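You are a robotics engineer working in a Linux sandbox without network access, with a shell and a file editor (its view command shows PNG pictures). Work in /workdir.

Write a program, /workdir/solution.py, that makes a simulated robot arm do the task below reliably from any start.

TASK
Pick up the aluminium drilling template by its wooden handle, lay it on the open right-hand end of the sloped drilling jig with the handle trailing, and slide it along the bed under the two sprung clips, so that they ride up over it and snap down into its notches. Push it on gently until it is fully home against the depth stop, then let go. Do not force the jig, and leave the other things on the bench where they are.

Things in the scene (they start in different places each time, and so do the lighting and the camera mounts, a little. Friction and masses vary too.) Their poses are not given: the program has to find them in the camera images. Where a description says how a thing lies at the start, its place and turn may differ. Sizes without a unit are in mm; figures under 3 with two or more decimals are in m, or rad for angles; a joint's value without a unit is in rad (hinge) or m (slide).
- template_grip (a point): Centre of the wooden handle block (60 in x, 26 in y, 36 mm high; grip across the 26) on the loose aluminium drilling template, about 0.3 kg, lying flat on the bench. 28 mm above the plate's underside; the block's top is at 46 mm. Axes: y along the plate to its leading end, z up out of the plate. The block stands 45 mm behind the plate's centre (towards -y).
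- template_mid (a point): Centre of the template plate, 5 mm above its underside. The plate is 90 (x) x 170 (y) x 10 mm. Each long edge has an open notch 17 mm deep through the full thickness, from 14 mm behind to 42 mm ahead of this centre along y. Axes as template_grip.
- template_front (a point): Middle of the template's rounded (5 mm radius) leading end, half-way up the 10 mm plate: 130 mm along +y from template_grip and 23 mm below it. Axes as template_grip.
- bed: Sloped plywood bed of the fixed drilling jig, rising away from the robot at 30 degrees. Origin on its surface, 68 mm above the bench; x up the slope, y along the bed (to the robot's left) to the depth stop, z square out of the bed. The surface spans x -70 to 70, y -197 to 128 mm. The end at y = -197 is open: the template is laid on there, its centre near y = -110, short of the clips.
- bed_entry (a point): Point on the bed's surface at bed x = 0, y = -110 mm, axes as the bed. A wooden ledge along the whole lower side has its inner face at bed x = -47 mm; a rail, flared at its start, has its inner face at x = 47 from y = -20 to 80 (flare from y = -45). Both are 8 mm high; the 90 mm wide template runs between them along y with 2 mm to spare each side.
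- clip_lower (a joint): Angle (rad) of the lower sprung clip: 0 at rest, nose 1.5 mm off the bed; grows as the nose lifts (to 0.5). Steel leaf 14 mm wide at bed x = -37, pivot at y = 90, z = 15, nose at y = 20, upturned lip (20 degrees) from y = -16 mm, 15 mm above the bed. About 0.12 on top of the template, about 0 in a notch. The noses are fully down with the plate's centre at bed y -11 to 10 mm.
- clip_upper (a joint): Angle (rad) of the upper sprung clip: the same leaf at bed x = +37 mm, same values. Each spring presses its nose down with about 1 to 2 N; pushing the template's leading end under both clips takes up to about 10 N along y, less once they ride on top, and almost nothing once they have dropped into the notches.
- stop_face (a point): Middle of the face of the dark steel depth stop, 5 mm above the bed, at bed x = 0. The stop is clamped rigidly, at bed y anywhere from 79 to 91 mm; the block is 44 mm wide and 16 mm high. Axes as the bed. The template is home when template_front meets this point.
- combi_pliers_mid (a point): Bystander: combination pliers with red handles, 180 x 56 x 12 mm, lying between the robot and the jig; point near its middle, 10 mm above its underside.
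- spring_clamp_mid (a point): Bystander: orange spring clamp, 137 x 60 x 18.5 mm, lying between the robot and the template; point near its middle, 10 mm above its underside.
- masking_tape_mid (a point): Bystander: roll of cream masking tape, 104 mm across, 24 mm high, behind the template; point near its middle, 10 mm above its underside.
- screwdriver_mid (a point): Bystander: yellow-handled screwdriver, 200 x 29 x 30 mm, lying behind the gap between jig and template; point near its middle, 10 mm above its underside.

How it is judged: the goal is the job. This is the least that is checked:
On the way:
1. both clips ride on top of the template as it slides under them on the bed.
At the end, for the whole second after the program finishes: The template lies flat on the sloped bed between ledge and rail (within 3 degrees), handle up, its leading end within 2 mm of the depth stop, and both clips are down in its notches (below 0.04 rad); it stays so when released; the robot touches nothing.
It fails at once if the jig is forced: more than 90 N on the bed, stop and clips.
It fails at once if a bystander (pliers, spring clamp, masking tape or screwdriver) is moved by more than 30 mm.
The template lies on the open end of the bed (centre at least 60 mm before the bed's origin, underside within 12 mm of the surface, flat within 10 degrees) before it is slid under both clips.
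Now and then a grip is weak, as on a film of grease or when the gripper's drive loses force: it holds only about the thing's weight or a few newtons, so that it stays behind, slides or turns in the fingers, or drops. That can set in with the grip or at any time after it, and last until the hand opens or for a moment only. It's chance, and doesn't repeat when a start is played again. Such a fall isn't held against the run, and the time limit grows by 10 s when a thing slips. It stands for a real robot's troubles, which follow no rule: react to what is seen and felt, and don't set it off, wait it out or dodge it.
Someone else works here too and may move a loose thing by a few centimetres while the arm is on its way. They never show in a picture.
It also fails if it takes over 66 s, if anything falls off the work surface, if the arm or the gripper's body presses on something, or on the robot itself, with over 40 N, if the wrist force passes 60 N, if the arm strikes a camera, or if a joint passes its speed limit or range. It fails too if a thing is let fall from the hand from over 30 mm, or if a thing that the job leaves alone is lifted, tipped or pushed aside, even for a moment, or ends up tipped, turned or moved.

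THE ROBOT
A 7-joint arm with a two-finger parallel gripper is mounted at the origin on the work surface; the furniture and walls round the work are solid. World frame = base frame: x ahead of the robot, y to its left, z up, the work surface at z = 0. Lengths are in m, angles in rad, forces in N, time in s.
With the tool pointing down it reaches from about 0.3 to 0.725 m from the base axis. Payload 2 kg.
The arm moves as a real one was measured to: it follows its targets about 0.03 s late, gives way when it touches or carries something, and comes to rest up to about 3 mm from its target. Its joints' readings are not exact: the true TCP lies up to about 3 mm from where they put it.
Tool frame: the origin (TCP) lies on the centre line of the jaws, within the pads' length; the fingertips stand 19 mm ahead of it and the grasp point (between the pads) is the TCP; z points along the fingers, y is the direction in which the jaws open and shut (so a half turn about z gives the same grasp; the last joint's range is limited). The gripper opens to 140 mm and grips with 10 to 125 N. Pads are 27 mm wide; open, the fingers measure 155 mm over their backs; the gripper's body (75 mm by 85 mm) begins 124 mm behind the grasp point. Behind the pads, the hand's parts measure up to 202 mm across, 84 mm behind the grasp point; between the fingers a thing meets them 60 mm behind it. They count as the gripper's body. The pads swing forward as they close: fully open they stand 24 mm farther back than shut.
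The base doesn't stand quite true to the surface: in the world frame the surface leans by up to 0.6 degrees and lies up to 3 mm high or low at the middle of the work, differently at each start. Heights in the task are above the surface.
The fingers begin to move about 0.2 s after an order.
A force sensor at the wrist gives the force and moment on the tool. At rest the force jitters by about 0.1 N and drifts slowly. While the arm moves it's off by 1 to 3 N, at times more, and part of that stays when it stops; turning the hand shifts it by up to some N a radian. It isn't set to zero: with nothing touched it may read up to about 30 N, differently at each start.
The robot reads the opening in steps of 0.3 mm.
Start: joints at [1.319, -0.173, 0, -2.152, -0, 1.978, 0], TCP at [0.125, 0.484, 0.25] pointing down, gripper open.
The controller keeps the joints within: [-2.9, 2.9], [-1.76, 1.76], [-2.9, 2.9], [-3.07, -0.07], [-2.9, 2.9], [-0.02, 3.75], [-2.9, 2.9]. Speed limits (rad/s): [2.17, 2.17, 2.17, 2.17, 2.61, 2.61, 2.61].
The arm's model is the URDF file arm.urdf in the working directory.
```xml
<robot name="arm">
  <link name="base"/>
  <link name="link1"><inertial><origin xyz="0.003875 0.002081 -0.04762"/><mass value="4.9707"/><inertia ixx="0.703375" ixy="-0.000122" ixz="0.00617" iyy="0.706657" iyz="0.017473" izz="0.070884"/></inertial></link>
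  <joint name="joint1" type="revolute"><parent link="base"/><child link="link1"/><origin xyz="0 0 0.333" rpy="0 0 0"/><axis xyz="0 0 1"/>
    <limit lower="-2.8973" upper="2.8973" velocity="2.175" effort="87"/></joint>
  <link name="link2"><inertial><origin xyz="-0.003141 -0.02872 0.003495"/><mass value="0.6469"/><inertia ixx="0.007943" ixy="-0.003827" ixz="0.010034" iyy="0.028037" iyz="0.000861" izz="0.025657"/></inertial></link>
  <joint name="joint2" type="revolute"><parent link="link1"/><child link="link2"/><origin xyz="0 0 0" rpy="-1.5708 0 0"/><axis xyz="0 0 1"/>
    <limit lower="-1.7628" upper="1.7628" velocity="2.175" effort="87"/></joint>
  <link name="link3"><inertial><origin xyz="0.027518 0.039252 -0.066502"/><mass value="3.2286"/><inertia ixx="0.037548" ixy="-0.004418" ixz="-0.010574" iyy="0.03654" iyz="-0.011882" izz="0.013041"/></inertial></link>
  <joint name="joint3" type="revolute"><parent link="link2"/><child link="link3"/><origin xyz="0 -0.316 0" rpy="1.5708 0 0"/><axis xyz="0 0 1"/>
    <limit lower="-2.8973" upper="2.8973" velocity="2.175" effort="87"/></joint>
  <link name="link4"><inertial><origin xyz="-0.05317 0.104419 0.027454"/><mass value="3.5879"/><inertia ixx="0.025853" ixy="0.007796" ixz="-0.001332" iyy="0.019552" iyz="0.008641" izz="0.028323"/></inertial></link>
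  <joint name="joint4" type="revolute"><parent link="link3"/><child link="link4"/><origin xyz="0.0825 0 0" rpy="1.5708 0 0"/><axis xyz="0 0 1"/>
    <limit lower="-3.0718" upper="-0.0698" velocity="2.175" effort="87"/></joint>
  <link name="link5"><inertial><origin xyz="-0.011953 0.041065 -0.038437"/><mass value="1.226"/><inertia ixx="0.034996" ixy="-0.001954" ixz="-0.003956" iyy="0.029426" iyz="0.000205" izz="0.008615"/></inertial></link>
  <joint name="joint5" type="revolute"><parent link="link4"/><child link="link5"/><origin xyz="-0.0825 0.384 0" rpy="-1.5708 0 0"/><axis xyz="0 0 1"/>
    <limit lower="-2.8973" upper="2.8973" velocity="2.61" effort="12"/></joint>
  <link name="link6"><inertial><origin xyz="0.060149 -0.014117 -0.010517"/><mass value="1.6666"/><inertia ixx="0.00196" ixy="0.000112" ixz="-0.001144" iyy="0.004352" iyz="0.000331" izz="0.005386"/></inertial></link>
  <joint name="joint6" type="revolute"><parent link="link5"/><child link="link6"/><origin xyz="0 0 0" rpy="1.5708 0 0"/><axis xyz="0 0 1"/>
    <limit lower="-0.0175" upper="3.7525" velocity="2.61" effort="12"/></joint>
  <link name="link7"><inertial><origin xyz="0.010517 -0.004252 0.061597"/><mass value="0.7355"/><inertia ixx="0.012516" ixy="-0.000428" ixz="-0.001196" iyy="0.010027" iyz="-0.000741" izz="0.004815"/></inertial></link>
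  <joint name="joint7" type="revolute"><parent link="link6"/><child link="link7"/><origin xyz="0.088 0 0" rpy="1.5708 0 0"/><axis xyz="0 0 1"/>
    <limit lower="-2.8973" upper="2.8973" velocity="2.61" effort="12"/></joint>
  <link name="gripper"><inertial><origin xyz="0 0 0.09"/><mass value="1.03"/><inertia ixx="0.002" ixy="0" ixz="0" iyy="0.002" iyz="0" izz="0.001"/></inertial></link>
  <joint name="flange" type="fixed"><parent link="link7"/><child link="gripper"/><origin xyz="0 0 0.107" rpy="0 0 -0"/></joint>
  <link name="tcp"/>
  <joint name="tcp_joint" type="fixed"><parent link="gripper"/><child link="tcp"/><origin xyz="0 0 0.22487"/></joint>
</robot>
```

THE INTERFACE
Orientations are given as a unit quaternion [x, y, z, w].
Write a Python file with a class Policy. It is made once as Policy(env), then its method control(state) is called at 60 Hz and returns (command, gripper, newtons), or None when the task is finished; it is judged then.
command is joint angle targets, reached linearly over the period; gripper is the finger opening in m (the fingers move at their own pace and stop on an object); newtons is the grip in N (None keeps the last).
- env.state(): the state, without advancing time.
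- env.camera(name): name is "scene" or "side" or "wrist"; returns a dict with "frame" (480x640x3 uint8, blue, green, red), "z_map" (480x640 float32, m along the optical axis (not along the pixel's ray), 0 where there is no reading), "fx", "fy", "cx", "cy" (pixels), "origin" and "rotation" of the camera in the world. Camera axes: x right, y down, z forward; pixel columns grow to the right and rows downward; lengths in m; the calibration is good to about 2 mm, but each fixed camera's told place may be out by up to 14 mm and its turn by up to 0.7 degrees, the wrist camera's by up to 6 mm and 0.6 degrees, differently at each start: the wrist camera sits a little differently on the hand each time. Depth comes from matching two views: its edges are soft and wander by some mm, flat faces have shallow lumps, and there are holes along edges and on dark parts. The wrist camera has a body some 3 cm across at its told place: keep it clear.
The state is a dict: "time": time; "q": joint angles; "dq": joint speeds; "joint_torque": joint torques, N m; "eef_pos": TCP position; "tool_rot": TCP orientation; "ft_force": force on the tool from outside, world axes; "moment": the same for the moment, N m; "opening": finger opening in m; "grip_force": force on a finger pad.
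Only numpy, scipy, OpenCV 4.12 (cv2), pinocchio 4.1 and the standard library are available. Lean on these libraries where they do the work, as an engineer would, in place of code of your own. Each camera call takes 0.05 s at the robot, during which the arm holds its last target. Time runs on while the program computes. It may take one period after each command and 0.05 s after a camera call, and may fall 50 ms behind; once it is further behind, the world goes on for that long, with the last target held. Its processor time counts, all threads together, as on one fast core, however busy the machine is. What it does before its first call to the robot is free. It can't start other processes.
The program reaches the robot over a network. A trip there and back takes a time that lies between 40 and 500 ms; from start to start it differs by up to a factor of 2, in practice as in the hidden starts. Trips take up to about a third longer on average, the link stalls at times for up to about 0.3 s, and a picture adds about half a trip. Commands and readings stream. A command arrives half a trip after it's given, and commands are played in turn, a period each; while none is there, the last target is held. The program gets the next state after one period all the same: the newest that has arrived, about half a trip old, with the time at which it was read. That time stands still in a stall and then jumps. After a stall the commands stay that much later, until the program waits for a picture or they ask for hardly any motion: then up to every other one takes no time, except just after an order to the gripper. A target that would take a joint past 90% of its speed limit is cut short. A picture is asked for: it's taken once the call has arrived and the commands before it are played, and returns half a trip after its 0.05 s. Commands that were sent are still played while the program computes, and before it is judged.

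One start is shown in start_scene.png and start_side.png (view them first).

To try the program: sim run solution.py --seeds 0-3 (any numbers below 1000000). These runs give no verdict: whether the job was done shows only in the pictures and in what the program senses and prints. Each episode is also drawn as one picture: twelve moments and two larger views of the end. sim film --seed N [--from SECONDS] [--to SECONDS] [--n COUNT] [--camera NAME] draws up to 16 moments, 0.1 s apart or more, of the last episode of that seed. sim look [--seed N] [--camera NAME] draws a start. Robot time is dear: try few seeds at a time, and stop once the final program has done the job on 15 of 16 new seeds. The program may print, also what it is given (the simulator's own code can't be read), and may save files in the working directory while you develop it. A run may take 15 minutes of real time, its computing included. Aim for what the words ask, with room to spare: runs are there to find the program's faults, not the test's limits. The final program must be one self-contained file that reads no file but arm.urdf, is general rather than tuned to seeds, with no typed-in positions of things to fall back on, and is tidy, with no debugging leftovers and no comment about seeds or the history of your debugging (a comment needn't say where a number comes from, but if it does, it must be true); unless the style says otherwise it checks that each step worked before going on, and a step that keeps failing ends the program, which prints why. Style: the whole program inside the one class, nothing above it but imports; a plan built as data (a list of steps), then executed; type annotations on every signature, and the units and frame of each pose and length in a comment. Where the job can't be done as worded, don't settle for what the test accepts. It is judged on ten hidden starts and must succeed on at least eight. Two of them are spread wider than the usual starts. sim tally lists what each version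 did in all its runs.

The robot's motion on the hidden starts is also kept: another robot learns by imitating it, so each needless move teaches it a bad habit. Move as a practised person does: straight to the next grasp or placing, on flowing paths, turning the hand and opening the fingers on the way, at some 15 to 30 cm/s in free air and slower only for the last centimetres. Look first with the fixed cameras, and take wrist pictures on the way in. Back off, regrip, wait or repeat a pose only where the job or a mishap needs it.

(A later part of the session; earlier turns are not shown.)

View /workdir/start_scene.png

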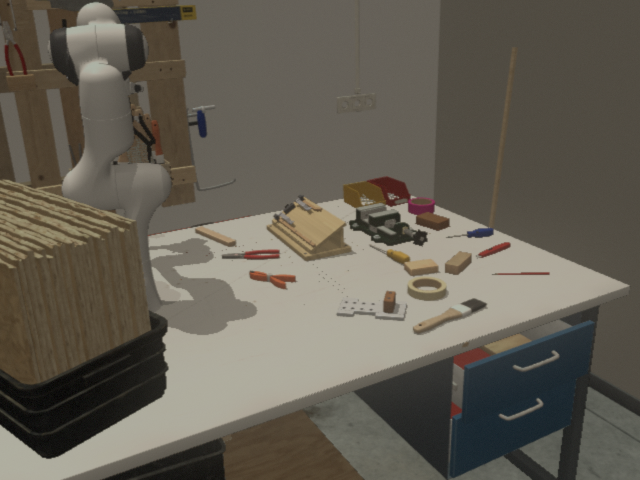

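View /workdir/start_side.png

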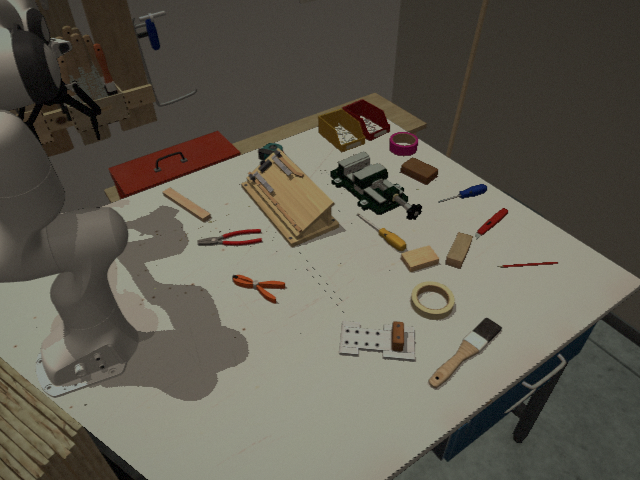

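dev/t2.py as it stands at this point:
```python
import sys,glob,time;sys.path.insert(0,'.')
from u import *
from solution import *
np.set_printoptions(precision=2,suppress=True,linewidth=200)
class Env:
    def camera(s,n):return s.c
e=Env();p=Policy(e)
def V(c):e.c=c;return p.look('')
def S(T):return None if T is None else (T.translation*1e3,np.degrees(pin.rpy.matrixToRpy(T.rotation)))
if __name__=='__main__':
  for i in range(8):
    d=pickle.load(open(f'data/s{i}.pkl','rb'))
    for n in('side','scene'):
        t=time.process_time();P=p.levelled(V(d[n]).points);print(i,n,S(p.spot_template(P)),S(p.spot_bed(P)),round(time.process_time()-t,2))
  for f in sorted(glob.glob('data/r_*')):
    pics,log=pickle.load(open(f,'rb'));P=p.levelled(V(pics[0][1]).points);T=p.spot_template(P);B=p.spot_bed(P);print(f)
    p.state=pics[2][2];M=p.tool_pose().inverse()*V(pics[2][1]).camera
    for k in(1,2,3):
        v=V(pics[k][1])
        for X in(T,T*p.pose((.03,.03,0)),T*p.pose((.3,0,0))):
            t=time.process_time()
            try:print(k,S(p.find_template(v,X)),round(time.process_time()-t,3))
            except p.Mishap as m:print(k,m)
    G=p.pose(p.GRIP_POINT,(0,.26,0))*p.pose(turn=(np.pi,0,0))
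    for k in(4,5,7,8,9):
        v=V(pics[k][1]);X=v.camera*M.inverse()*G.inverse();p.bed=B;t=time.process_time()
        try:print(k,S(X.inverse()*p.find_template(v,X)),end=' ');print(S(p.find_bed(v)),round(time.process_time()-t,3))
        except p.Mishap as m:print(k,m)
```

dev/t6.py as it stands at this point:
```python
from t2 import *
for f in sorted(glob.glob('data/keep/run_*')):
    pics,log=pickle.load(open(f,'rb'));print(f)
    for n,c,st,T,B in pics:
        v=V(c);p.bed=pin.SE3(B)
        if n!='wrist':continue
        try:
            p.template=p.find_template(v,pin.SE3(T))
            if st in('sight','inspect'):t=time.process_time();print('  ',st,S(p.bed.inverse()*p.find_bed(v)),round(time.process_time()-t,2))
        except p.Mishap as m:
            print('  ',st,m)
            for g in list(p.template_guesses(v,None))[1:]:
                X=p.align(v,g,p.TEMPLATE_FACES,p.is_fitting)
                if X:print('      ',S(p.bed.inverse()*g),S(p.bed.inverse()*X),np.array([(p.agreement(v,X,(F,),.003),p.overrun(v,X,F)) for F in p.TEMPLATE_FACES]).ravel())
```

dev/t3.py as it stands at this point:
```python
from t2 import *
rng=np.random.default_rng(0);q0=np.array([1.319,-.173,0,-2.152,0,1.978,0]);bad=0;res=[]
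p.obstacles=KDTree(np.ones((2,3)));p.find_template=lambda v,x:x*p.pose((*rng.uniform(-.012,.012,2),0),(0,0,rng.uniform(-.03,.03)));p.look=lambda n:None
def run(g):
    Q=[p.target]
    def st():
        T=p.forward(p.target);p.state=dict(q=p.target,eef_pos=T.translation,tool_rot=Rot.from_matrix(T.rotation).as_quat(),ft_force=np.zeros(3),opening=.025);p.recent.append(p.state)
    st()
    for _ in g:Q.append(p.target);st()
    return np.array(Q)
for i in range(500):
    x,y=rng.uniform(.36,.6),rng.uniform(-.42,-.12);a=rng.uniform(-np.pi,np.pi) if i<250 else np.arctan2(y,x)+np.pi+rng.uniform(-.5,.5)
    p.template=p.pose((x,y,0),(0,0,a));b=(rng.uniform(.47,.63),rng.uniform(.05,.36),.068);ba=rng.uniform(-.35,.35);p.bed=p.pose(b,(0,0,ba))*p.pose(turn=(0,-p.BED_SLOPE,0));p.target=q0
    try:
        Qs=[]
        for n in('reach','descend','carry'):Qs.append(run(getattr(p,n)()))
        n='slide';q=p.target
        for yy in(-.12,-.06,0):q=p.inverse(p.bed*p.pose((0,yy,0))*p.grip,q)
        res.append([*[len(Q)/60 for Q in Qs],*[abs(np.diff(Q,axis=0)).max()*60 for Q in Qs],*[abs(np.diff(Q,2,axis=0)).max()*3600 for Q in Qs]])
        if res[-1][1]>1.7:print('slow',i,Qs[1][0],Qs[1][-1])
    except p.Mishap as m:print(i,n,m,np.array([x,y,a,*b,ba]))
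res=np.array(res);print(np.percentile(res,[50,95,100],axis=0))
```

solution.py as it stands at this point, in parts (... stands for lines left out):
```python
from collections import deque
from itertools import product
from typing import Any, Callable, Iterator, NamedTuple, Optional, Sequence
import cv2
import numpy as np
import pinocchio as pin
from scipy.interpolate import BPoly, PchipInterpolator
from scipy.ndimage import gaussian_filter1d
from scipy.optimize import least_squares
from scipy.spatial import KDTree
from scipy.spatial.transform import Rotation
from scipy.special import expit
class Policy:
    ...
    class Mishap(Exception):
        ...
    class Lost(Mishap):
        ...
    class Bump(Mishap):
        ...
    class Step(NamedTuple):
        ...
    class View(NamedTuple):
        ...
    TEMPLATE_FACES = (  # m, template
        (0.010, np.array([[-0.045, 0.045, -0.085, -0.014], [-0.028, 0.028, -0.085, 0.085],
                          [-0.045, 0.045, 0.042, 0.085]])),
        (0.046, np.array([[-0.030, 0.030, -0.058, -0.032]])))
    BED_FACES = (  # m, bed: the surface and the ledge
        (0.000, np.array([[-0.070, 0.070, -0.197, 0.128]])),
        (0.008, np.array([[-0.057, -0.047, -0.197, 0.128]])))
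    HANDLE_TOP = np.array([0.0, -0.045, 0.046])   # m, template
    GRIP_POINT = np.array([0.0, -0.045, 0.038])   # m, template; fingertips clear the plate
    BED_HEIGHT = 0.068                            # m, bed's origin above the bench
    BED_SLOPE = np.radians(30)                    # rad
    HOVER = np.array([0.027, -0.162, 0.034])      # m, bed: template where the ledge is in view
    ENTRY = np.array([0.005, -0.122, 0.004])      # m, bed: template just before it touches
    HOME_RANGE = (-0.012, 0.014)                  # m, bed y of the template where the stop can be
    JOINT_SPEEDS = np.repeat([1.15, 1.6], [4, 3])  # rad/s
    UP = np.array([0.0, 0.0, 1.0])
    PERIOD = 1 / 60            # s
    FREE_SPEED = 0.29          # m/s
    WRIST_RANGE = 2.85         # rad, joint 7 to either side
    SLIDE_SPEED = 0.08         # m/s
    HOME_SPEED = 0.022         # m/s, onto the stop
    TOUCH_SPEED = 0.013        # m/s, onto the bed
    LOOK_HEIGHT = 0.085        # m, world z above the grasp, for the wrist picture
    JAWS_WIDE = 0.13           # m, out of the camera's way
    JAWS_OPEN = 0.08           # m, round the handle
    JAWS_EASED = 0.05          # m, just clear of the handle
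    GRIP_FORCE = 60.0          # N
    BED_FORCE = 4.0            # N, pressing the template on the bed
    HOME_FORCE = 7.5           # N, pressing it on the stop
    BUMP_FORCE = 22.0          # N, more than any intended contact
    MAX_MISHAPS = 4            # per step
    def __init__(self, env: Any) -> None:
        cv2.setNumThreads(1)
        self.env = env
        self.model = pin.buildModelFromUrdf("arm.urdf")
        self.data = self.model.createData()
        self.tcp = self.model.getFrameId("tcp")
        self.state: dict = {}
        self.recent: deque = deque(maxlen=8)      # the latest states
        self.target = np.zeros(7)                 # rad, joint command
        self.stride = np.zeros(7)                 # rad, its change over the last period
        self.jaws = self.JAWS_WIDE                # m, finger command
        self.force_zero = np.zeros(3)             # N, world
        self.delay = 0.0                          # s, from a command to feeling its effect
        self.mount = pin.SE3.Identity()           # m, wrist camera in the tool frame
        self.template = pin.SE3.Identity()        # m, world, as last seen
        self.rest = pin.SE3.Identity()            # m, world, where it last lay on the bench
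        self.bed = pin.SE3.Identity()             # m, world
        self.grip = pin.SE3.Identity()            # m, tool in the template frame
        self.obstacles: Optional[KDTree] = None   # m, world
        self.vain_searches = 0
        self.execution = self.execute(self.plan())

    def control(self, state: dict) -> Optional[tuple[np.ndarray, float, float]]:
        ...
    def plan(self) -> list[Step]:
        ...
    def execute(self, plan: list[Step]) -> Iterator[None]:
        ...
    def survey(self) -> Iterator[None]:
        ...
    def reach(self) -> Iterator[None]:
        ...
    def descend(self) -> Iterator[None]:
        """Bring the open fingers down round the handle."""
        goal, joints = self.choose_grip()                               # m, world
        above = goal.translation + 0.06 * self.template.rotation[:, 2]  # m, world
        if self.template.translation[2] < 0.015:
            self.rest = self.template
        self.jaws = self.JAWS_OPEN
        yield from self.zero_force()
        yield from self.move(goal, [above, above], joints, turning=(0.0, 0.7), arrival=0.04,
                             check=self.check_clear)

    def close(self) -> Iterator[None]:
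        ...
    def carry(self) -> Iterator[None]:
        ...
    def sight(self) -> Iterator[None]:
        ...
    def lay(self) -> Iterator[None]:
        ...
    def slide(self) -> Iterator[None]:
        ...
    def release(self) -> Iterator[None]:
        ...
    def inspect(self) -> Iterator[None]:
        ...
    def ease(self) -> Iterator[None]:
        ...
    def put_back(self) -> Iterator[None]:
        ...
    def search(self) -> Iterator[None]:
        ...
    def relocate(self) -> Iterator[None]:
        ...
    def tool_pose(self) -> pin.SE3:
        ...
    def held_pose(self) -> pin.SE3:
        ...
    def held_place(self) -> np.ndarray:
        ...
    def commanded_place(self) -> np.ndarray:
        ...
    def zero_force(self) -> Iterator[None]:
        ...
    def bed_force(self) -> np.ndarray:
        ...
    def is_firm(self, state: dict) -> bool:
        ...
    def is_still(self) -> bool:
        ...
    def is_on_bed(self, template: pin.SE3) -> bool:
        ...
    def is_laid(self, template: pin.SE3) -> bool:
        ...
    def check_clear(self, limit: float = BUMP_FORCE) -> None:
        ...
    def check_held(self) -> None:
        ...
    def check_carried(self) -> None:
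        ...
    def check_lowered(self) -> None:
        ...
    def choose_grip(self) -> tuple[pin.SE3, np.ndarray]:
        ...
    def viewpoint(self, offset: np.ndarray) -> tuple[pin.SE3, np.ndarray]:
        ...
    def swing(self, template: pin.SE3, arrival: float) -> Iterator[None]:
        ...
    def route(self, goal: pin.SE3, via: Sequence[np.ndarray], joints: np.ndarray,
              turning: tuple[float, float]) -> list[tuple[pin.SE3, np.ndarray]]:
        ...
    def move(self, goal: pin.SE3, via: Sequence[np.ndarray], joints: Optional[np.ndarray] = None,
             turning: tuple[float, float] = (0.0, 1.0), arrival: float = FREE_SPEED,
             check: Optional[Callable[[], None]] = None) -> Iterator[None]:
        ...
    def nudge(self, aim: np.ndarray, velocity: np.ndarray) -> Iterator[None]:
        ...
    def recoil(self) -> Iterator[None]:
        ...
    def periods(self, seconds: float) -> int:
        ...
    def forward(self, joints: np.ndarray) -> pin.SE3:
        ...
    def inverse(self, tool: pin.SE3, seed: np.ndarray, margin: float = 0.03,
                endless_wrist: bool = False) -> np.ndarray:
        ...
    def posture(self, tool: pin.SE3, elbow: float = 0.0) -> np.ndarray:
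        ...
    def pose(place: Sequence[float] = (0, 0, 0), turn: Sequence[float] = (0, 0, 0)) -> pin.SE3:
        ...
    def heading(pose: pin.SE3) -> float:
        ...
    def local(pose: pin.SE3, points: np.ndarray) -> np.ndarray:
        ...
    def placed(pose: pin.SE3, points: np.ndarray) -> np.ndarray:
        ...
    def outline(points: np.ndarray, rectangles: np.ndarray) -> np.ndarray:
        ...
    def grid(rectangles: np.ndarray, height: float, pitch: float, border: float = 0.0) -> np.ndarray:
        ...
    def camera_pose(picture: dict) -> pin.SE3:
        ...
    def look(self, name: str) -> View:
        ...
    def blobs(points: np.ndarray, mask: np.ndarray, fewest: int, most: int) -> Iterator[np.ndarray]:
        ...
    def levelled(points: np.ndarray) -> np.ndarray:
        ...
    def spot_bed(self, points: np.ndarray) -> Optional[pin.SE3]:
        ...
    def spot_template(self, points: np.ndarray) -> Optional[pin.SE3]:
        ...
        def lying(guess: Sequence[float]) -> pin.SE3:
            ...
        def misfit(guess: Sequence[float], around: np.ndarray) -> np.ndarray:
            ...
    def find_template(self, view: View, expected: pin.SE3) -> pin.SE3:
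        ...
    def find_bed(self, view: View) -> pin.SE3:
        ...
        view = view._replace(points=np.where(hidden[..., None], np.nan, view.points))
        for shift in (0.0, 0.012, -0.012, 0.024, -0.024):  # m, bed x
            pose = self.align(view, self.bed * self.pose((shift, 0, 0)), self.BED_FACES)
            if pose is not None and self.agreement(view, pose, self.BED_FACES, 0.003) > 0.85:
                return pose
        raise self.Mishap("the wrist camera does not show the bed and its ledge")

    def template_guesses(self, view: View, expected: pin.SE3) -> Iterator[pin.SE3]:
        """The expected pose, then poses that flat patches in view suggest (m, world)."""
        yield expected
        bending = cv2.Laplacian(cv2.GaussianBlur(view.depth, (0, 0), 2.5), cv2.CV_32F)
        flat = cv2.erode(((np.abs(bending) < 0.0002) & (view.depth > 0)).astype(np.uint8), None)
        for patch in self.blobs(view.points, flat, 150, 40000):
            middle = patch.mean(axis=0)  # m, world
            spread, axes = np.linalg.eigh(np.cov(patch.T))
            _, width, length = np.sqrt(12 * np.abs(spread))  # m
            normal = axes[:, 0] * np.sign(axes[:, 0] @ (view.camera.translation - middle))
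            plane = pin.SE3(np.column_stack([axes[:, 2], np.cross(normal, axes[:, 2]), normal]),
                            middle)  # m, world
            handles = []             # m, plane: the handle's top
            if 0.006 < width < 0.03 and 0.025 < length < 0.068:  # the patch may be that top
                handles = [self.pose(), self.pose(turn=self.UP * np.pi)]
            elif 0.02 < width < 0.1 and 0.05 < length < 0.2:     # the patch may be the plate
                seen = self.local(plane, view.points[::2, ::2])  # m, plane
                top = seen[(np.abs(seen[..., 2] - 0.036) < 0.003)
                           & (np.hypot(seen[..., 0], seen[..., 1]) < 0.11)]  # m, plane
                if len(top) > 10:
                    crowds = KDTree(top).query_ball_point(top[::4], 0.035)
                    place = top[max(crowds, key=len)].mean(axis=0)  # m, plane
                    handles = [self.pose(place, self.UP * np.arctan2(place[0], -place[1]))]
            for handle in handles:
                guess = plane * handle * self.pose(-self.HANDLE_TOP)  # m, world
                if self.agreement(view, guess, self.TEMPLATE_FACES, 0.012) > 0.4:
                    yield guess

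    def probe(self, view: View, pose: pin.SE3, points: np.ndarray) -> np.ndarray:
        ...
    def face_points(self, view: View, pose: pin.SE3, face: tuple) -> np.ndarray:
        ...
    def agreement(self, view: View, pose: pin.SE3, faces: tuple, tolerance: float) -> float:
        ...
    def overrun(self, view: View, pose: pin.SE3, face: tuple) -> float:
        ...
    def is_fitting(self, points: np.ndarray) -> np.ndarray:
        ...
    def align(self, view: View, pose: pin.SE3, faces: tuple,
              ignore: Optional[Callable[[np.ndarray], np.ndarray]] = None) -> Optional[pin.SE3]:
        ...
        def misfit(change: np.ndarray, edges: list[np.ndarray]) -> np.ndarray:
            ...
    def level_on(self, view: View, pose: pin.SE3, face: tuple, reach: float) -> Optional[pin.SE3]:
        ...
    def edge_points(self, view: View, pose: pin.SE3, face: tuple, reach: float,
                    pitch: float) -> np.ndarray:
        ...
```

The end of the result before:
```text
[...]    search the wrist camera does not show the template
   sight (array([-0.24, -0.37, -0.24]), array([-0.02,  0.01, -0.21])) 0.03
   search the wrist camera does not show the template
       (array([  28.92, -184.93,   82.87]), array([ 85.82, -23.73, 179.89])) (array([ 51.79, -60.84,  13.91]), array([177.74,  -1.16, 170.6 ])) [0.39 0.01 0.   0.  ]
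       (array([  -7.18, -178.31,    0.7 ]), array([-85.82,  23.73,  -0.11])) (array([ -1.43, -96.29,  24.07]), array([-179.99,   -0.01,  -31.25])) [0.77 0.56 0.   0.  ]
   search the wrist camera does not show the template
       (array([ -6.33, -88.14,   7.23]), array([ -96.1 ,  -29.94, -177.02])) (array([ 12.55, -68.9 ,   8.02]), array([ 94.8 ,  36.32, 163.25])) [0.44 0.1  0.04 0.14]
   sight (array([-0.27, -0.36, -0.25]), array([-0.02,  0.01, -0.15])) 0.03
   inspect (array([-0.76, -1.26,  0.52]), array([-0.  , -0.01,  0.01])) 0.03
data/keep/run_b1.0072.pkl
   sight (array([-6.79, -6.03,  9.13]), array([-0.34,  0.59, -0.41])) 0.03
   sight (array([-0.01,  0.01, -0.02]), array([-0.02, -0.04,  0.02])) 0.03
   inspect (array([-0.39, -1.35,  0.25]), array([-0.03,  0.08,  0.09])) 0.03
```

```bash
cd /workdir; cat > dev/t7.py <<'E'
from t2 import *
pics,log=pickle.load(open('data/keep/run_b0.9784.pkl','rb'));W=[]
for n,c,st,T,B in [x for x in pics if x[0]=='wrist' and x[2]=='search'][1:4]:
    v=V(c);col=[]
    for th in(.0002,.0001):
        b=cv2.Laplacian(cv2.GaussianBlur(v.depth,(0,0),2.5),cv2.CV_32F);flat=cv2.erode(((abs(b)<th)&(v.depth>0)).astype('u1'),None);n,L=cv2.connectedComponents(flat,connectivity=4);C=np.random.randint(50,255,(n,3)).astype('u1');C[0]=0;col.append(C[L][:360])
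    W.append(np.vstack(col))
cv2.imwrite('pics/a.png',np.hstack(W))
E
python3 dev/t7.py
```

View /workdir/pics/a.png

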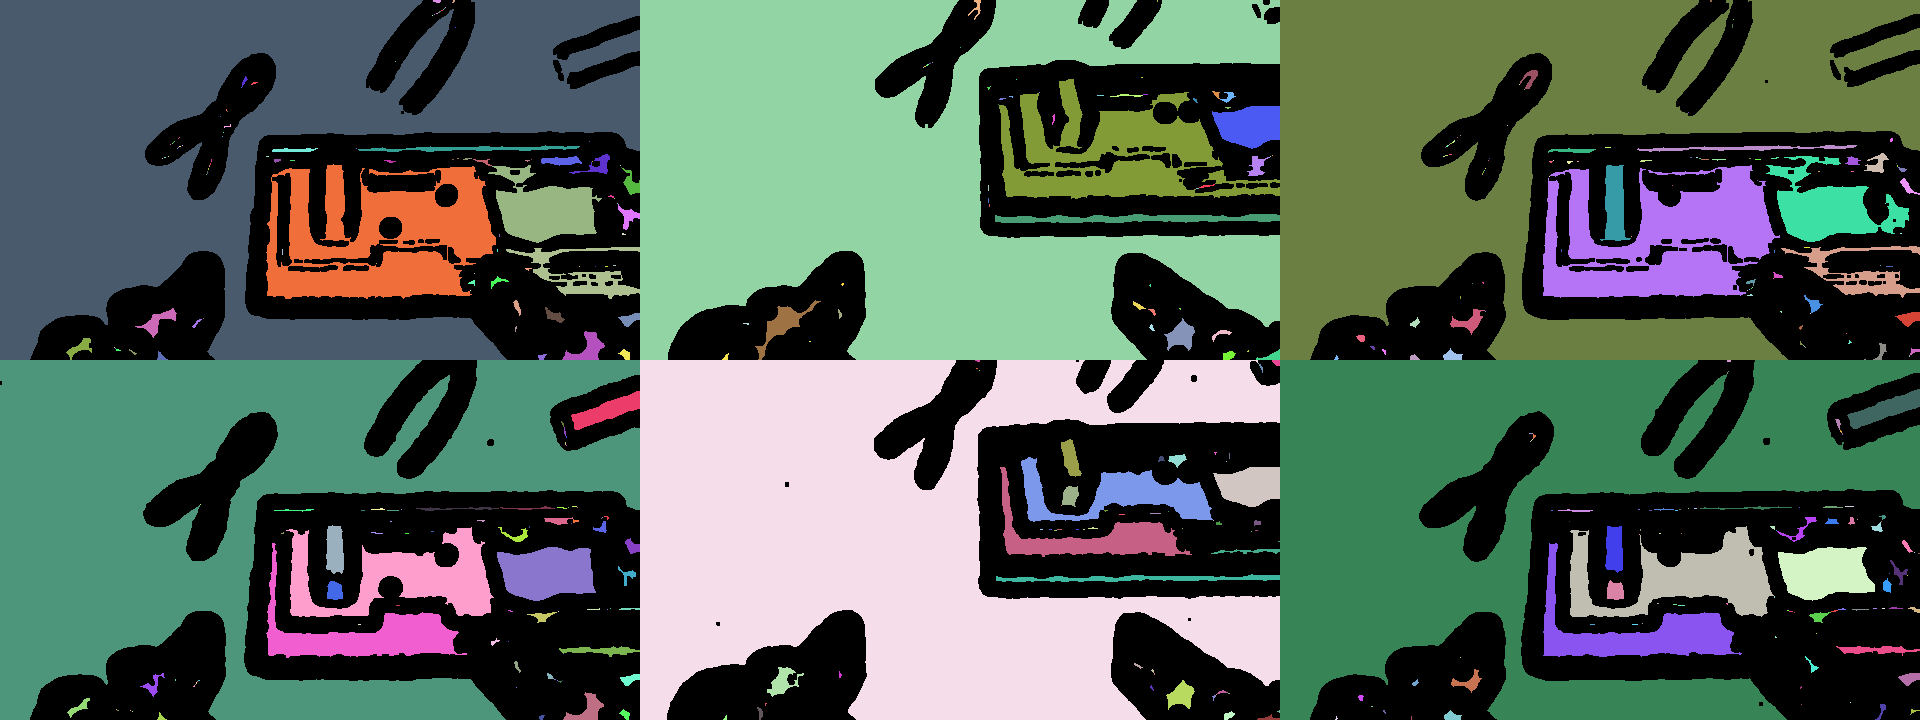

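```bash
cd /workdir; (cat dev/edh.py; cat <<'E'
B("        bending = cv2","            middle = patch",'''        for patch in self.flat_patches(view):
''')
R('''    def template_guesses''','''    def flat_patches(self, view: View) -> Iterator[np.ndarray]:
        """The points (m, world) of each flat patch in view, by a strict and then a lax measure."""
        bending = np.abs(cv2.Laplacian(cv2.GaussianBlur(view.depth, (0, 0), 2.5), cv2.CV_32F))
        for limit in (0.0001, 0.0002):  # m per square pixel
            flat = cv2.erode(((bending < limit) & (view.depth > 0)).astype(np.uint8), None)
            yield from self.blobs(view.points, flat, 150, 40000)

    def template_guesses''')
R("        self.rest = pin.SE3.Identity()            # m, world, where it last lay on the bench","        self.rest: Optional[pin.SE3] = None       # m, world, where it was first picked up")
R("if self.template.translation[2] < 0.015:","if self.rest is None:")
open('solution.py','w').write(s)
E
) | python3 -; OMP_NUM_THREADS=1 python3 dev/t6.py | grep -A2 "does not"
cat > dev/t8.py <<'E'
exec(open('dev/t3.py').read().split('for i in range(500)')[0])
pl=p.grid(p.TEMPLATE_FACES[0][1],0,.0099).reshape(-1,3)
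for i in range(300):
    x,y=rng.uniform(.36,.63),rng.uniform(-.35,-.1);a=rng.uniform(-np.pi,np.pi)
    p.template=p.pose((x,y,0),(0,0,a));b=(rng.uniform(.47,.63),rng.uniform(.04,.3),.068);ba=rng.uniform(-.3,.3);p.bed=p.pose(b,(0,0,ba))*p.pose(turn=(0,-p.BED_SLOPE,0));p.target=q0
    J=p.placed(p.bed,np.vstack([p.grid(f[1],f[0],.004).reshape(-1,3) for f in p.BED_FACES]));E=J[p.local(p.bed,J)[:,1]<-.194];J=np.vstack([J]+[E*[1,1,k] for k in np.arange(.1,1,.1)]);K=KDTree(J);p.obstacles=KDTree(J[::3])
    g0=KDTree(J[:,:2]).query(p.placed(p.template,pl)[:,:2])[0].min()
    if g0<.045:continue
    try:
        for n in('reach','descend','carry'):Q=run(getattr(p,n)())
    except p.Mishap as m:print(n,m);continue
    P=np.array([p.placed(p.forward(q)*p.grip.inverse(),pl) for q in Q[::2]]);g=K.query(P,distance_upper_bound=.06)[0].min(1)
    low=P[:,:,2].min(1)<.032;sweep=np.linalg.norm(P[low][-1,:,:2]-P[0,:,:2],axis=1).max()
    res.append([g.min()*1e3,sweep*1e3,P[...,2].min()*1e3,len(Q)/60,(abs(np.diff(Q,axis=0))*60/p.model.velocityLimit).max()])
print(len(res),'\n',np.percentile(res,[0,3,50,97,100],axis=0))
E
OMP_NUM_THREADS=1 PYTHONPATH=dev python3 dev/t8.py
```

```text
Traceback (most recent call last):
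  File "/workdir/dev/t8.py", line 1, in <module>
    exec(open('dev/t3.py').read().split('for i in range(500)')[0])
    ~~~~^^^^^^^^^^^^^^^^^^^^^^^^^^^^^^^^^^^^^^^^^^^^^^^^^^^^^^^^^^
  File "<string>", line 1, in <module>
  File "/workdir/dev/t2.py", line 2, in <module>
    from u import *
  File "/workdir/dev/u.py", line 1, in <module>
    import numpy as np, cv2, pickle
ModuleNotFoundError: No module named 'cv2'
```

```bash
cd /workdir; OMP_NUM_THREADS=1 python3 dev/t8.py; python3 dev/t6.py | wc -l
```

```text
239 
 [[25.27  0.66  0.    1.1   0.24]
 [27.86  1.01  0.    1.3   0.32]
 [34.03  4.14  0.    1.88  0.61]
 [34.09 17.95  0.    2.78  0.61]
 [34.09 19.19  0.01  3.12  0.68]]
51
```

```bash
cd /workdir; sed -n 52,500p solution.py
```

```text
                          [-0.045, 0.045, 0.042, 0.085]])),
        (0.046, np.array([[-0.030, 0.030, -0.058, -0.032]])))
    BED_FACES = (  # m, bed: the surface and the ledge
        (0.000, np.array([[-0.070, 0.070, -0.197, 0.128]])),
        (0.008, np.array([[-0.057, -0.047, -0.197, 0.128]])))
    HANDLE_TOP = np.array([0.0, -0.045, 0.046])   # m, template
    GRIP_POINT = np.array([0.0, -0.045, 0.038])   # m, template; fingertips clear the plate
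    BED_HEIGHT = 0.068                            # m, bed's origin above the bench
    BED_SLOPE = np.radians(30)                    # rad
    HOVER = np.array([0.027, -0.162, 0.034])      # m, bed: template where the ledge is in view
    ENTRY = np.array([0.005, -0.122, 0.004])      # m, bed: template just before it touches
    HOME_RANGE = (-0.012, 0.014)                  # m, bed y of the template where the stop can be
    JOINT_SPEEDS = np.repeat([1.15, 1.6], [4, 3])  # rad/s
    UP = np.array([0.0, 0.0, 1.0])

    PERIOD = 1 / 60            # s
    FREE_SPEED = 0.29          # m/s
    WRIST_RANGE = 2.85         # rad, joint 7 to either side
    SLIDE_SPEED = 0.08         # m/s
    HOME_SPEED = 0.022         # m/s, onto the stop
    TOUCH_SPEED = 0.013        # m/s, onto the bed
    LOOK_HEIGHT = 0.085        # m, world z above the grasp, for the wrist picture
    JAWS_WIDE = 0.13           # m, out of the camera's way
    JAWS_OPEN = 0.08           # m, round the handle
    JAWS_EASED = 0.05          # m, just clear of the handle
    GRIP_FORCE = 60.0          # N
    BED_FORCE = 4.0            # N, pressing the template on the bed
    HOME_FORCE = 7.5           # N, pressing it on the stop
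    BUMP_FORCE = 22.0          # N, more than any intended contact
    MAX_MISHAPS = 4            # per step

    def __init__(self, env: Any) -> None:
        cv2.setNumThreads(1)
        self.env = env
        self.model = pin.buildModelFromUrdf("arm.urdf")
        self.data = self.model.createData()
        self.tcp = self.model.getFrameId("tcp")
        self.state: dict = {}
        self.recent: deque = deque(maxlen=8)      # the latest states
        self.target = np.zeros(7)                 # rad, joint command
        self.stride = np.zeros(7)                 # rad, its change over the last period
        self.jaws = self.JAWS_WIDE                # m, finger command
        self.force_zero = np.zeros(3)             # N, world
        self.delay = 0.0                          # s, from a command to feeling its effect
        self.mount = pin.SE3.Identity()           # m, wrist camera in the tool frame
        self.template = pin.SE3.Identity()        # m, world, as last seen
        self.rest: Optional[pin.SE3] = None       # m, world, where it was first picked up
        self.bed = pin.SE3.Identity()             # m, world
        self.grip = pin.SE3.Identity()            # m, tool in the template frame
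        self.obstacles: Optional[KDTree] = None   # m, world
        self.vain_searches = 0
        self.execution = self.execute(self.plan())

    def control(self, state: dict) -> Optional[tuple[np.ndarray, float, float]]:
        if not self.state:
            self.target, self.jaws = np.array(state["q"]), state["opening"]
        self.state = state
        self.recent.append(state)
        before = self.target
        try:
            next(self.execution)
        except StopIteration:
            return None
        self.stride = self.target - before
        return self.target, self.jaws, self.GRIP_FORCE

    # ------------------------------------------------------------------ plan

    def plan(self) -> list[Step]:
        return [
            self.Step("survey", self.survey, then="reach", otherwise="survey"),
            self.Step("reach", self.reach, then="descend", otherwise="search"),
            self.Step("descend", self.descend, then="close", otherwise="search"),
            self.Step("close", self.close, then="carry", otherwise="ease"),
            self.Step("carry", self.carry, then="sight", otherwise="put back"),
            self.Step("sight", self.sight, then="lay", otherwise="put back"),
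            self.Step("lay", self.lay, then="slide", otherwise="carry"),
            self.Step("slide", self.slide, then="release", otherwise="ease"),
            self.Step("release", self.release, then="inspect", otherwise="release"),
            self.Step("inspect", self.inspect, then=None, otherwise="reach"),
            # Reached only after a mishap; a lost template always leads to the search.
            self.Step("ease", self.ease, then="close", otherwise="search"),
            self.Step("put back", self.put_back, then="search", otherwise="put back"),
            self.Step("search", self.search, then="descend", otherwise="relocate"),
            self.Step("relocate", self.relocate, then="reach", otherwise="search"),
        ]

    def execute(self, plan: list[Step]) -> Iterator[None]:
        steps = {step.name: step for step in plan}
        mishaps = dict.fromkeys(steps, 0)
        name = plan[0].name
        while name is not None:
            step = steps[name]
            try:
                yield from step.action()
                name = step.then
            except self.Mishap as mishap:
                print(f"{self.state['time']:.1f} s, {name}: {mishap}")
                if isinstance(mishap, self.Bump):
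                    yield from self.recoil()
                mishaps[name] += 1
                if mishaps[name] >= self.MAX_MISHAPS:
                    print(f"Giving up: '{name}' failed {mishaps[name]} times ({mishap}).")
                    return
                name = "search" if isinstance(mishap, self.Lost) else step.otherwise
        print("Done: the template is home and released.")

    # ----------------------------------------------------------------- steps

    def survey(self) -> Iterator[None]:
        """Note the wrist camera's mount and the link's delay; find jig and template roughly."""
        asked = self.state["time"]
        self.mount = self.tool_pose().inverse() * self.camera_pose(self.env.camera("wrist"))
        self.delay = max(self.env.state()["time"] - asked, 0.12)
        for camera in ("side", "scene"):
            points = self.levelled(self.look(camera).points)  # m, world
            bed, template = self.spot_bed(points), self.spot_template(points)  # m, world
            if bed is not None and template is not None:
                self.bed, self.template = bed, template
                things = points[(points[..., 2] > 0.012) & (points[..., 2] < 0.14)][::3]
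                apart = self.outline(self.local(template, things), self.TEMPLATE_FACES[0][1])
                self.obstacles = KDTree(things[apart > 0.012])
                yield
                return
        raise self.Mishap("the fixed cameras do not show both jig and template")

    def reach(self) -> Iterator[None]:
        """Come in above the handle and see exactly where it lies now."""
        goal, joints = self.viewpoint(self.UP * self.LOOK_HEIGHT)    # m, world
        start = self.forward(self.target).translation                # m, world
        bend = goal.translation.copy()                               # m, world
        bend[2] = max(start[2], bend[2])
        swing = (start + bend) / 2                                   # m, world: round the base
        swing[:2] *= max(1.0, min(np.hypot(*start[:2]), 0.48) / np.hypot(*swing[:2]))
        self.jaws = self.JAWS_OPEN
        yield from self.move(goal, [swing, bend], joints)
        self.template = self.find_template(self.look("wrist"), self.template)

    def descend(self) -> Iterator[None]:
        """Bring the open fingers down round the handle."""
        goal, joints = self.choose_grip()                               # m, world
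        above = goal.translation + 0.06 * self.template.rotation[:, 2]  # m, world
        if self.rest is None:
            self.rest = self.template
        self.jaws = self.JAWS_OPEN
        yield from self.zero_force()
        yield from self.move(goal, [above, above], joints, turning=(0.0, 0.7), arrival=0.04,
                             check=self.check_clear)

    def close(self) -> Iterator[None]:
        """Shut the fingers until they hold the handle firmly."""
        self.jaws = 0.0
        for _ in range(self.periods(1.2 + self.delay)):
            yield
            self.check_held()
            if all(self.is_firm(state) for state in list(self.recent)[-3:]):
                return
        raise self.Mishap("the grip is not firm")

    def carry(self) -> Iterator[None]:
        """Swing the template to just above the open end, unless it already lies on the bed."""
        if not self.is_laid(self.held_pose()):
            yield from self.swing(self.bed * self.pose(self.HOVER), self.FREE_SPEED)

    def sight(self) -> Iterator[None]:
        """Measure the held template and the bed in one picture, so camera errors cancel."""
        yield
        self.check_held()
        view = self.look("wrist")
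        tool = view.camera * self.mount.inverse()  # m, world
        self.template = self.find_template(view, tool * self.grip.inverse())
        self.grip = self.template.inverse() * tool
        self.bed = self.find_bed(view)
        slid = self.grip.translation - self.GRIP_POINT  # m, template
        lean = np.arcsin(-self.grip.rotation[0, 2])     # rad
        if np.linalg.norm(slid) > 0.045:
            raise self.Lost("the handle is not between the fingers")
        if abs(slid[0]) > 0.025 or slid[2] > 0.018 or not 0.0 < lean < 0.6:
            raise self.Mishap("the handle has slid or turned too far in the fingers")

    def lay(self) -> Iterator[None]:
        """Lower the template beside the ledge until the bed is felt."""
        if self.is_laid(self.template):
            return
        yield from self.zero_force()
        sag = self.held_place() - self.commanded_place()                       # m, bed
        aim = self.ENTRY - np.clip(sag, -0.003, 0.003)                         # m, bed
        above = self.bed * self.pose(aim + [0.002, 0.0, 0.025]) * self.grip    # m, world
        yield from self.move(self.bed * self.pose(aim) * self.grip, [above.translation],
                             arrival=0.03, check=self.check_lowered)
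        while self.bed_force()[2] < self.BED_FORCE - 1.0 and aim[2] > -0.006:
            yield from self.nudge(aim, self.TOUCH_SPEED * np.array([-0.8, 1.0, -1.0]))
        if not self.is_on_bed(self.held_pose()):
            raise self.Mishap("the template did not come to lie on the bed")

    def slide(self) -> Iterator[None]:
        """Push along the bed, yielding to bed, ledge and rail, until the stop holds the template."""
        aim = self.commanded_place()  # m, bed
        give = 0.00012 / self.delay   # m/s per N
        speed = 0.0                   # m/s, bed y
        while True:
            place = self.held_place()  # m, bed
            force = self.bed_force()   # N, bed
            if not any(self.is_firm(state) for state in self.recent):
                raise self.Mishap("the grip has gone weak")
            if place[1] > self.HOME_RANGE[0] and -force[1] > self.HOME_FORCE and self.is_still():
                return
            if place[1] > self.HOME_RANGE[1] or aim[1] > self.HOME_RANGE[1] + 0.03:
                raise self.Mishap("the depth stop was not felt")
            remaining = self.HOME_RANGE[0] - place[1] - speed * self.delay  # m, bed y
            speed = min(speed + 0.25 * self.PERIOD, self.SLIDE_SPEED,
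                        self.HOME_SPEED + 3.0 * max(remaining, 0.0))
            across = give * force[0] - 1.5 * (place[0] + 0.001)  # m/s, bed x
            rising = give * (force[2] - self.BED_FORCE)          # m/s, bed z
            yield from self.nudge(aim, np.array([across, speed, rising]))

    def release(self) -> Iterator[None]:
        """Let go, and lift the hand to where the camera sees both clips."""
        yield from self.ease()
        away = self.bed.rotation @ np.array([0.06, 0.0, 0.08])  # m, world
        start = self.forward(self.target)                       # m, world
        yield from self.move(self.pose(away) * start,
                             [start.translation + 0.04 * self.bed.rotation[:, 2]])

    def inspect(self) -> Iterator[None]:
        """See that the template lies at the stop with the clips down."""
        yield
        view = self.look("wrist")
        self.template = self.find_template(view, self.template)
        self.bed = self.find_bed(view)
        if not self.is_on_bed(self.template):
            raise self.Mishap("the template does not lie flat between ledge and rail")
        # Just under the stop's top, the stop is the first thing met ahead of the plate.
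        ahead = self.grid(np.array([[-0.018, 0.018, 0.075, 0.097]]), 0.016, 0.0005)  # m, template
        low = self.probe(view, self.template, ahead)[..., 2] < 0.013
        gap = np.median(low.sum(axis=1)) * 0.0005 - 0.010  # m, template y
        if gap > 0.0018:
            raise self.Mishap(f"the template is {gap * 1000:.0f} mm short of the stop")
        for x in (-0.037, 0.037):  # m, bed
            nose = self.grid(np.array([[x - 0.003, x + 0.003, 0.016, 0.024]]), 0.005, 0.001)
            heights = self.probe(view, self.bed, nose)[..., 2]  # m, bed z
            if np.mean((heights > 0.009) & (heights < 0.03)) > 0.5:
                raise self.Mishap("a clip has not dropped into its notch")

    def ease(self) -> Iterator[None]:
        """Take the load off the fingers and open them just clear of the handle."""
        self.template = self.held_pose()
        self.jaws = self.JAWS_EASED
        slack = 0.5 * (self.state["q"] - self.target)  # rad
        for period in range(self.periods(1.5 + self.delay)):
            if period < 12:
                self.target = self.target + slack / 12
            elif self.state["opening"] > self.JAWS_EASED - 0.01:
                return
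            yield
        raise self.Mishap("the fingers do not open")

    def put_back(self) -> Iterator[None]:
        """Set a badly held template down where it lay, or leave it on the bed, to grip it anew."""
        if not self.is_laid(self.held_pose()):
            yield from self.swing(self.pose(self.UP * 0.004) * self.rest, 0.03)
        yield from self.ease()

    def search(self) -> Iterator[None]:
        """Look down from higher up on where the template was last, from a new side each time."""
        self.jaws = self.JAWS_WIDE
        for share in np.linspace(1.0, 0.0, 12):
            self.target = self.target + share * self.stride
            yield
        if not self.is_laid(self.template):
            x, y, _ = self.template.translation  # m, world
            self.template = self.pose((x, y, 0.0), self.UP * self.heading(self.template))
        offsets = np.array([[0.02, 0.0, 0.18], [0.11, -0.06, 0.2], [-0.06, 0.08, 0.2]])  # m, template
        offset = offsets[self.vain_searches % len(offsets)]             # m, template
        self.vain_searches += 1
        goal, joints = self.viewpoint(self.template.rotation @ offset)  # m, world
        start = self.forward(self.target).translation  # m, world
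        yield from self.move(goal, [np.append(start[:2], goal.translation[2])], joints,
                             turning=(0.25, 1.0))
        self.template = self.find_template(self.look("wrist"), self.template)
        self.vain_searches = 0

    def relocate(self) -> Iterator[None]:
        """Ask the fixed cameras where the template has got to."""
        for camera in ("side", "scene"):
            template = self.spot_template(self.levelled(self.look(camera).points))  # m, world
            yield
            if template is not None:
                self.template = template
                return
        raise self.Mishap("no camera shows the template lying handle up")

    # --------------------------------------------------------------- feeling

    def tool_pose(self) -> pin.SE3:
        """The tool as the joints read (m, world)."""
        return pin.SE3(Rotation.from_quat(self.state["tool_rot"]).as_matrix(),
                       np.array(self.state["eef_pos"]))

    def held_pose(self) -> pin.SE3:
        """The template in the fingers (m, world)."""
        return self.tool_pose() * self.grip.inverse()

    def held_place(self) -> np.ndarray:
        """Where the joints' readings put the held template (m, bed)."""
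        return self.bed.actInv(self.held_pose().translation)

    def commanded_place(self) -> np.ndarray:
        """Where the joint command puts the held template (m, bed)."""
        return self.bed.actInv((self.forward(self.target) * self.grip.inverse()).translation)

    def zero_force(self) -> Iterator[None]:
        yield
        self.force_zero = np.array(self.state["ft_force"])

    def bed_force(self) -> np.ndarray:
        """The contact force on the tool (N, bed axes)."""
        force = np.mean([state["ft_force"] for state in list(self.recent)[-3:]], axis=0)
        return (force - self.force_zero) @ self.bed.rotation

    def is_firm(self, state: dict) -> bool:
        return state["grip_force"] > 0.5 * self.GRIP_FORCE and state["opening"] < 0.03

    def is_still(self) -> bool:
        """Whether the tool has all but stopped advancing along the bed."""
        first, last = self.recent[0], self.recent[-1]
        advance = (last["eef_pos"] - first["eef_pos"]) @ self.bed.rotation[:, 1]  # m, bed y
        return advance < 0.4 * self.HOME_SPEED * (last["time"] - first["time"])

    def is_on_bed(self, template: pin.SE3) -> bool:
        """Whether a template pose (m, world) lies flat on the bed, alongside the ledge."""
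        lying = self.bed.inverse() * template  # m, bed
        x, y, z = lying.translation
        turn = np.abs(pin.log3(lying.rotation))
        return abs(x) < 0.008 and -0.16 < y < 0.02 and abs(z) < 0.0045 and turn.max() < 0.06

    def is_laid(self, template: pin.SE3) -> bool:
        """Whether a template pose (m, world) is on the bed or anywhere under the clips."""
        x, y, z = self.bed.actInv(template.translation)  # m, bed
        return self.is_on_bed(template) or (abs(x) < 0.02 and -0.1 < y < 0.03 and -0.02 < z < 0.008)

    def check_clear(self, limit: float = BUMP_FORCE) -> None:
        force = np.linalg.norm(self.bed_force())
        if force > limit:
            raise self.Bump(f"something is in the way ({force:.0f} N)")

    def check_held(self) -> None:
        if self.state["opening"] < 0.015:
            self.template = self.held_pose()
            raise self.Lost("the fingers are empty")

    def check_carried(self) -> None:
        self.check_held()
        self.check_clear()

    def check_lowered(self) -> None:
        self.check_held()
        self.check_clear(self.BUMP_FORCE / 2)

    # ---------------------------------------------------------------- motion

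    def choose_grip(self) -> tuple[pin.SE3, np.ndarray]:
        """Settle on a grip that the arm can both take and bring to the jig.

        Returns its tool pose (m, world) and joints. The hand leans about the jaws' axis, because
        square to the bed the wrist would be nearly singular. Where the last joint runs out,
        the elbow swings or the hand twists a little.
        """
        twists, leans = (0.0, 0.07, -0.07, 0.15, -0.15, 0.25, -0.25), (0.26, 0.35, 0.12)  # rad
        options = list(product(twists, (0.0, 0.6, -0.6), leans))
        if np.linalg.norm(self.state["eef_pos"] - self.template.translation) < 0.35:
            options = list(product(twists, [None], leans)) + options  # first with the arm as it is
        for twist, elbow, lean in options:
            grip = self.pose(self.GRIP_POINT, (0, lean, 0)) * self.pose(turn=(np.pi, 0, 0))
            twisted = pin.SE3(pin.exp3(self.UP * twist) @ grip.rotation, grip.translation)
            grasp = self.template * twisted                  # m, world
            hover = self.bed * self.pose(self.HOVER) * grip  # m, world
            seed, margin = (self.target, 0.05) if elbow is None else (self.posture(grasp, elbow), 0.1)
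            try:
                joints = self.inverse(grasp, seed, margin)
                self.inverse(hover, self.posture(hover), 0.05)
            except self.Mishap:
                continue
            # Near a straight wrist (joint 6 at pi) a swung elbow makes the joints race.
            if abs(joints[2] - seed[2]) < 0.2 and (not elbow or joints[5] < 2.75):
                self.grip = grip
                return grasp, joints
        raise self.Mishap("the handle is out of the arm's reach")

    def viewpoint(self, offset: np.ndarray) -> tuple[pin.SE3, np.ndarray]:
        """Tool pose and joints at an offset from the grasp (m, world), as far as joint 7 turns."""
        grasp, joints = self.choose_grip()
        viewing = self.inverse(self.pose(offset) * grasp, joints, 0.05, endless_wrist=True)
        viewing[6] = np.clip(viewing[6], -self.WRIST_RANGE, self.WRIST_RANGE)
        return self.forward(viewing), viewing

    def swing(self, template: pin.SE3, arrival: float) -> Iterator[None]:
        """Carry the template to a pose (m, world) on the lowest arc that clears the things."""
        goal = template * self.grip                    # m, world
        start = self.forward(self.target).translation  # m, world
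        joints = self.inverse(goal, self.posture(goal), 0.05)
        plate = self.grid(self.TEMPLATE_FACES[0][1], 0.0, 0.028).reshape(-1, 3)  # m, template
        arcs = []
        for top, turn_from in ((0.13, 0.1), (0.18, 0.15), (0.24, 0.25)):  # m, world z; share
            via = [np.append(end[:2], max(top, end[2])) for end in (start, goal.translation)]
            route = self.route(goal, via, joints, (turn_from, 1.0))
            swept = np.array([self.placed(tool * self.grip.inverse(), plate) for tool, _ in route])
            gaps = self.obstacles.query(swept, distance_upper_bound=0.03)[0].min(axis=1)  # m
            arcs.append((np.maximum(0.03 - gaps, 0.0).sum() + 0.1 * top, turn_from, via))
        _, turn_from, via = min(arcs)
        yield from self.move(goal, via, joints, (turn_from, 1.0), arrival, self.check_carried)

    def route(self, goal: pin.SE3, via: Sequence[np.ndarray], joints: np.ndarray,
              turning: tuple[float, float]) -> list[tuple[pin.SE3, np.ndarray]]:
        """Tool poses with joint guesses on the Bezier curve over via to goal (all m, world).

        The hand turns during the share `turning` of the curve, the way round its joints allow.
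        """
        start, change = self.forward(self.target), joints - self.target
        headings = np.unwrap([self.heading(self.forward(self.target + share * change))
                              for share in np.linspace(0, 1, 8)])
        spin = self.UP * (headings[-1] - headings[0])
        tilt = pin.log3(pin.exp3(-spin) @ goal.rotation @ start.rotation.T)
        shares = np.linspace(0, 1, 36)
        curve = BPoly(np.array([start.translation, *via, goal.translation])[:, None], [0, 1])
        turned = np.sin(np.interp(shares, turning, (0, np.pi / 2))) ** 2
        return [(pin.SE3(pin.exp3(spin * part) @ pin.exp3(tilt * part) @ start.rotation, point),
                 self.target + change * np.repeat([share, part], [4, 3]))
                for share, part, point in zip(shares, turned, curve(shares))]

    def move(self, goal: pin.SE3, via: Sequence[np.ndarray], joints: Optional[np.ndarray] = None,
             turning: tuple[float, float] = (0.0, 1.0), arrival: float = FREE_SPEED,
             check: Optional[Callable[[], None]] = None) -> Iterator[None]:
        """Follow the route to goal (m, world) in one stroke, slowing to arrival (m/s) near it."""
        if joints is None:
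            joints = self.inverse(goal, self.target)
        route = self.route(goal, via, joints, turning)
        path = np.array([self.inverse(tool, guess, endless_wrist=True) for tool, guess in route])
        path[:, 6] = np.clip(path[:, 6], -self.WRIST_RANGE, self.WRIST_RANGE)
        hops = np.linalg.norm(np.diff([tool.translation for tool, _ in route], axis=0), axis=1)
        speeds = np.minimum(self.FREE_SPEED, arrival + 3.0 * (hops.sum() - hops.cumsum()))
        spans = np.maximum(hops / speeds,
                           np.abs(np.diff(path, axis=0) / self.JOINT_SPEEDS).max(axis=1))
        times = np.append(0.0, np.cumsum(spans + 1e-4))
        pace = np.convolve(np.ones(self.periods(times[-1])), np.hanning(24)[1:-1])
        targets = PchipInterpolator(times, path)(times[-1] * pace.cumsum() / pace.sum())
        for target in gaussian_filter1d(targets, 2.0, axis=0, mode="nearest"):
            self.target = target
            yield
```

```bash
cd /workdir; (cat dev/edh.py; cat <<'E'
R("np.mean((heights > 0.009) & (heights < 0.03)) > 0.5","np.mean(heights < 0.009) < 0.5")
R("a clip has not dropped into its notch","a clip is not seen down in its notch")
R("    JOINT_SPEEDS = np.repeat([1.15, 1.6], [4, 3])  # rad/s\n","")
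R("    WRIST_RANGE = 2.85         # rad, joint 7 to either side\n","")
R("    PERIOD = 1","    JOINT_SPEEDS = np.repeat([1.15, 1.6], [4, 3])  # rad/s\n    WRIST_RANGE = 2.85         # rad, joint 7 to either side\n    PERIOD = 1")
R('''        swing = (start + bend) / 2                                   # m, world: round the base
        swing[:2] *= max(1.0, min(np.hypot(*start[:2]), 0.48) / np.hypot(*swing[:2]))''','''        bulge = (start + bend) / 2                                   # m, world: round the base
        bulge[:2] *= max(1.0, min(np.hypot(*start[:2]), 0.48) / np.hypot(*bulge[:2]))''')
R("[swing, bend]","[bulge, bend]")
open('solution.py','w').write(s)
E
) | python3 -; sed 's/rng.uniform(.47,.63),rng.uniform(.05,.36)/rng.uniform(.43,.68),rng.uniform(-.02,.42)/; s/rng.uniform(.36,.6),rng.uniform(-.42,-.12)/rng.uniform(.33,.65),rng.uniform(-.42,-.08)/; s/-.35,.35/-.45,.45/' dev/t3.py > dev/t9.py; OMP_NUM_THREADS=1 python3 dev/t9.py
```

```text
126 reach a pose is out of the arm's reach [ 0.62 -0.42  0.65  0.45  0.36  0.07  0.41]
189 reach a pose is out of the arm's reach [ 0.61 -0.34 -0.07  0.47  0.08  0.07  0.1 ]
202 reach a pose is out of the arm's reach [ 0.63 -0.41  0.8   0.43  0.15  0.07 -0.17]
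[[ 3.45  1.12  2.07  1.15  0.48  1.59  6.48  3.01 11.53]
 [ 3.92  1.14  2.7   1.6   1.14  1.6  12.81 12.13 22.53]
 [ 4.18  1.18  3.    1.6   1.5   1.66 16.03 18.79 31.11]]
```

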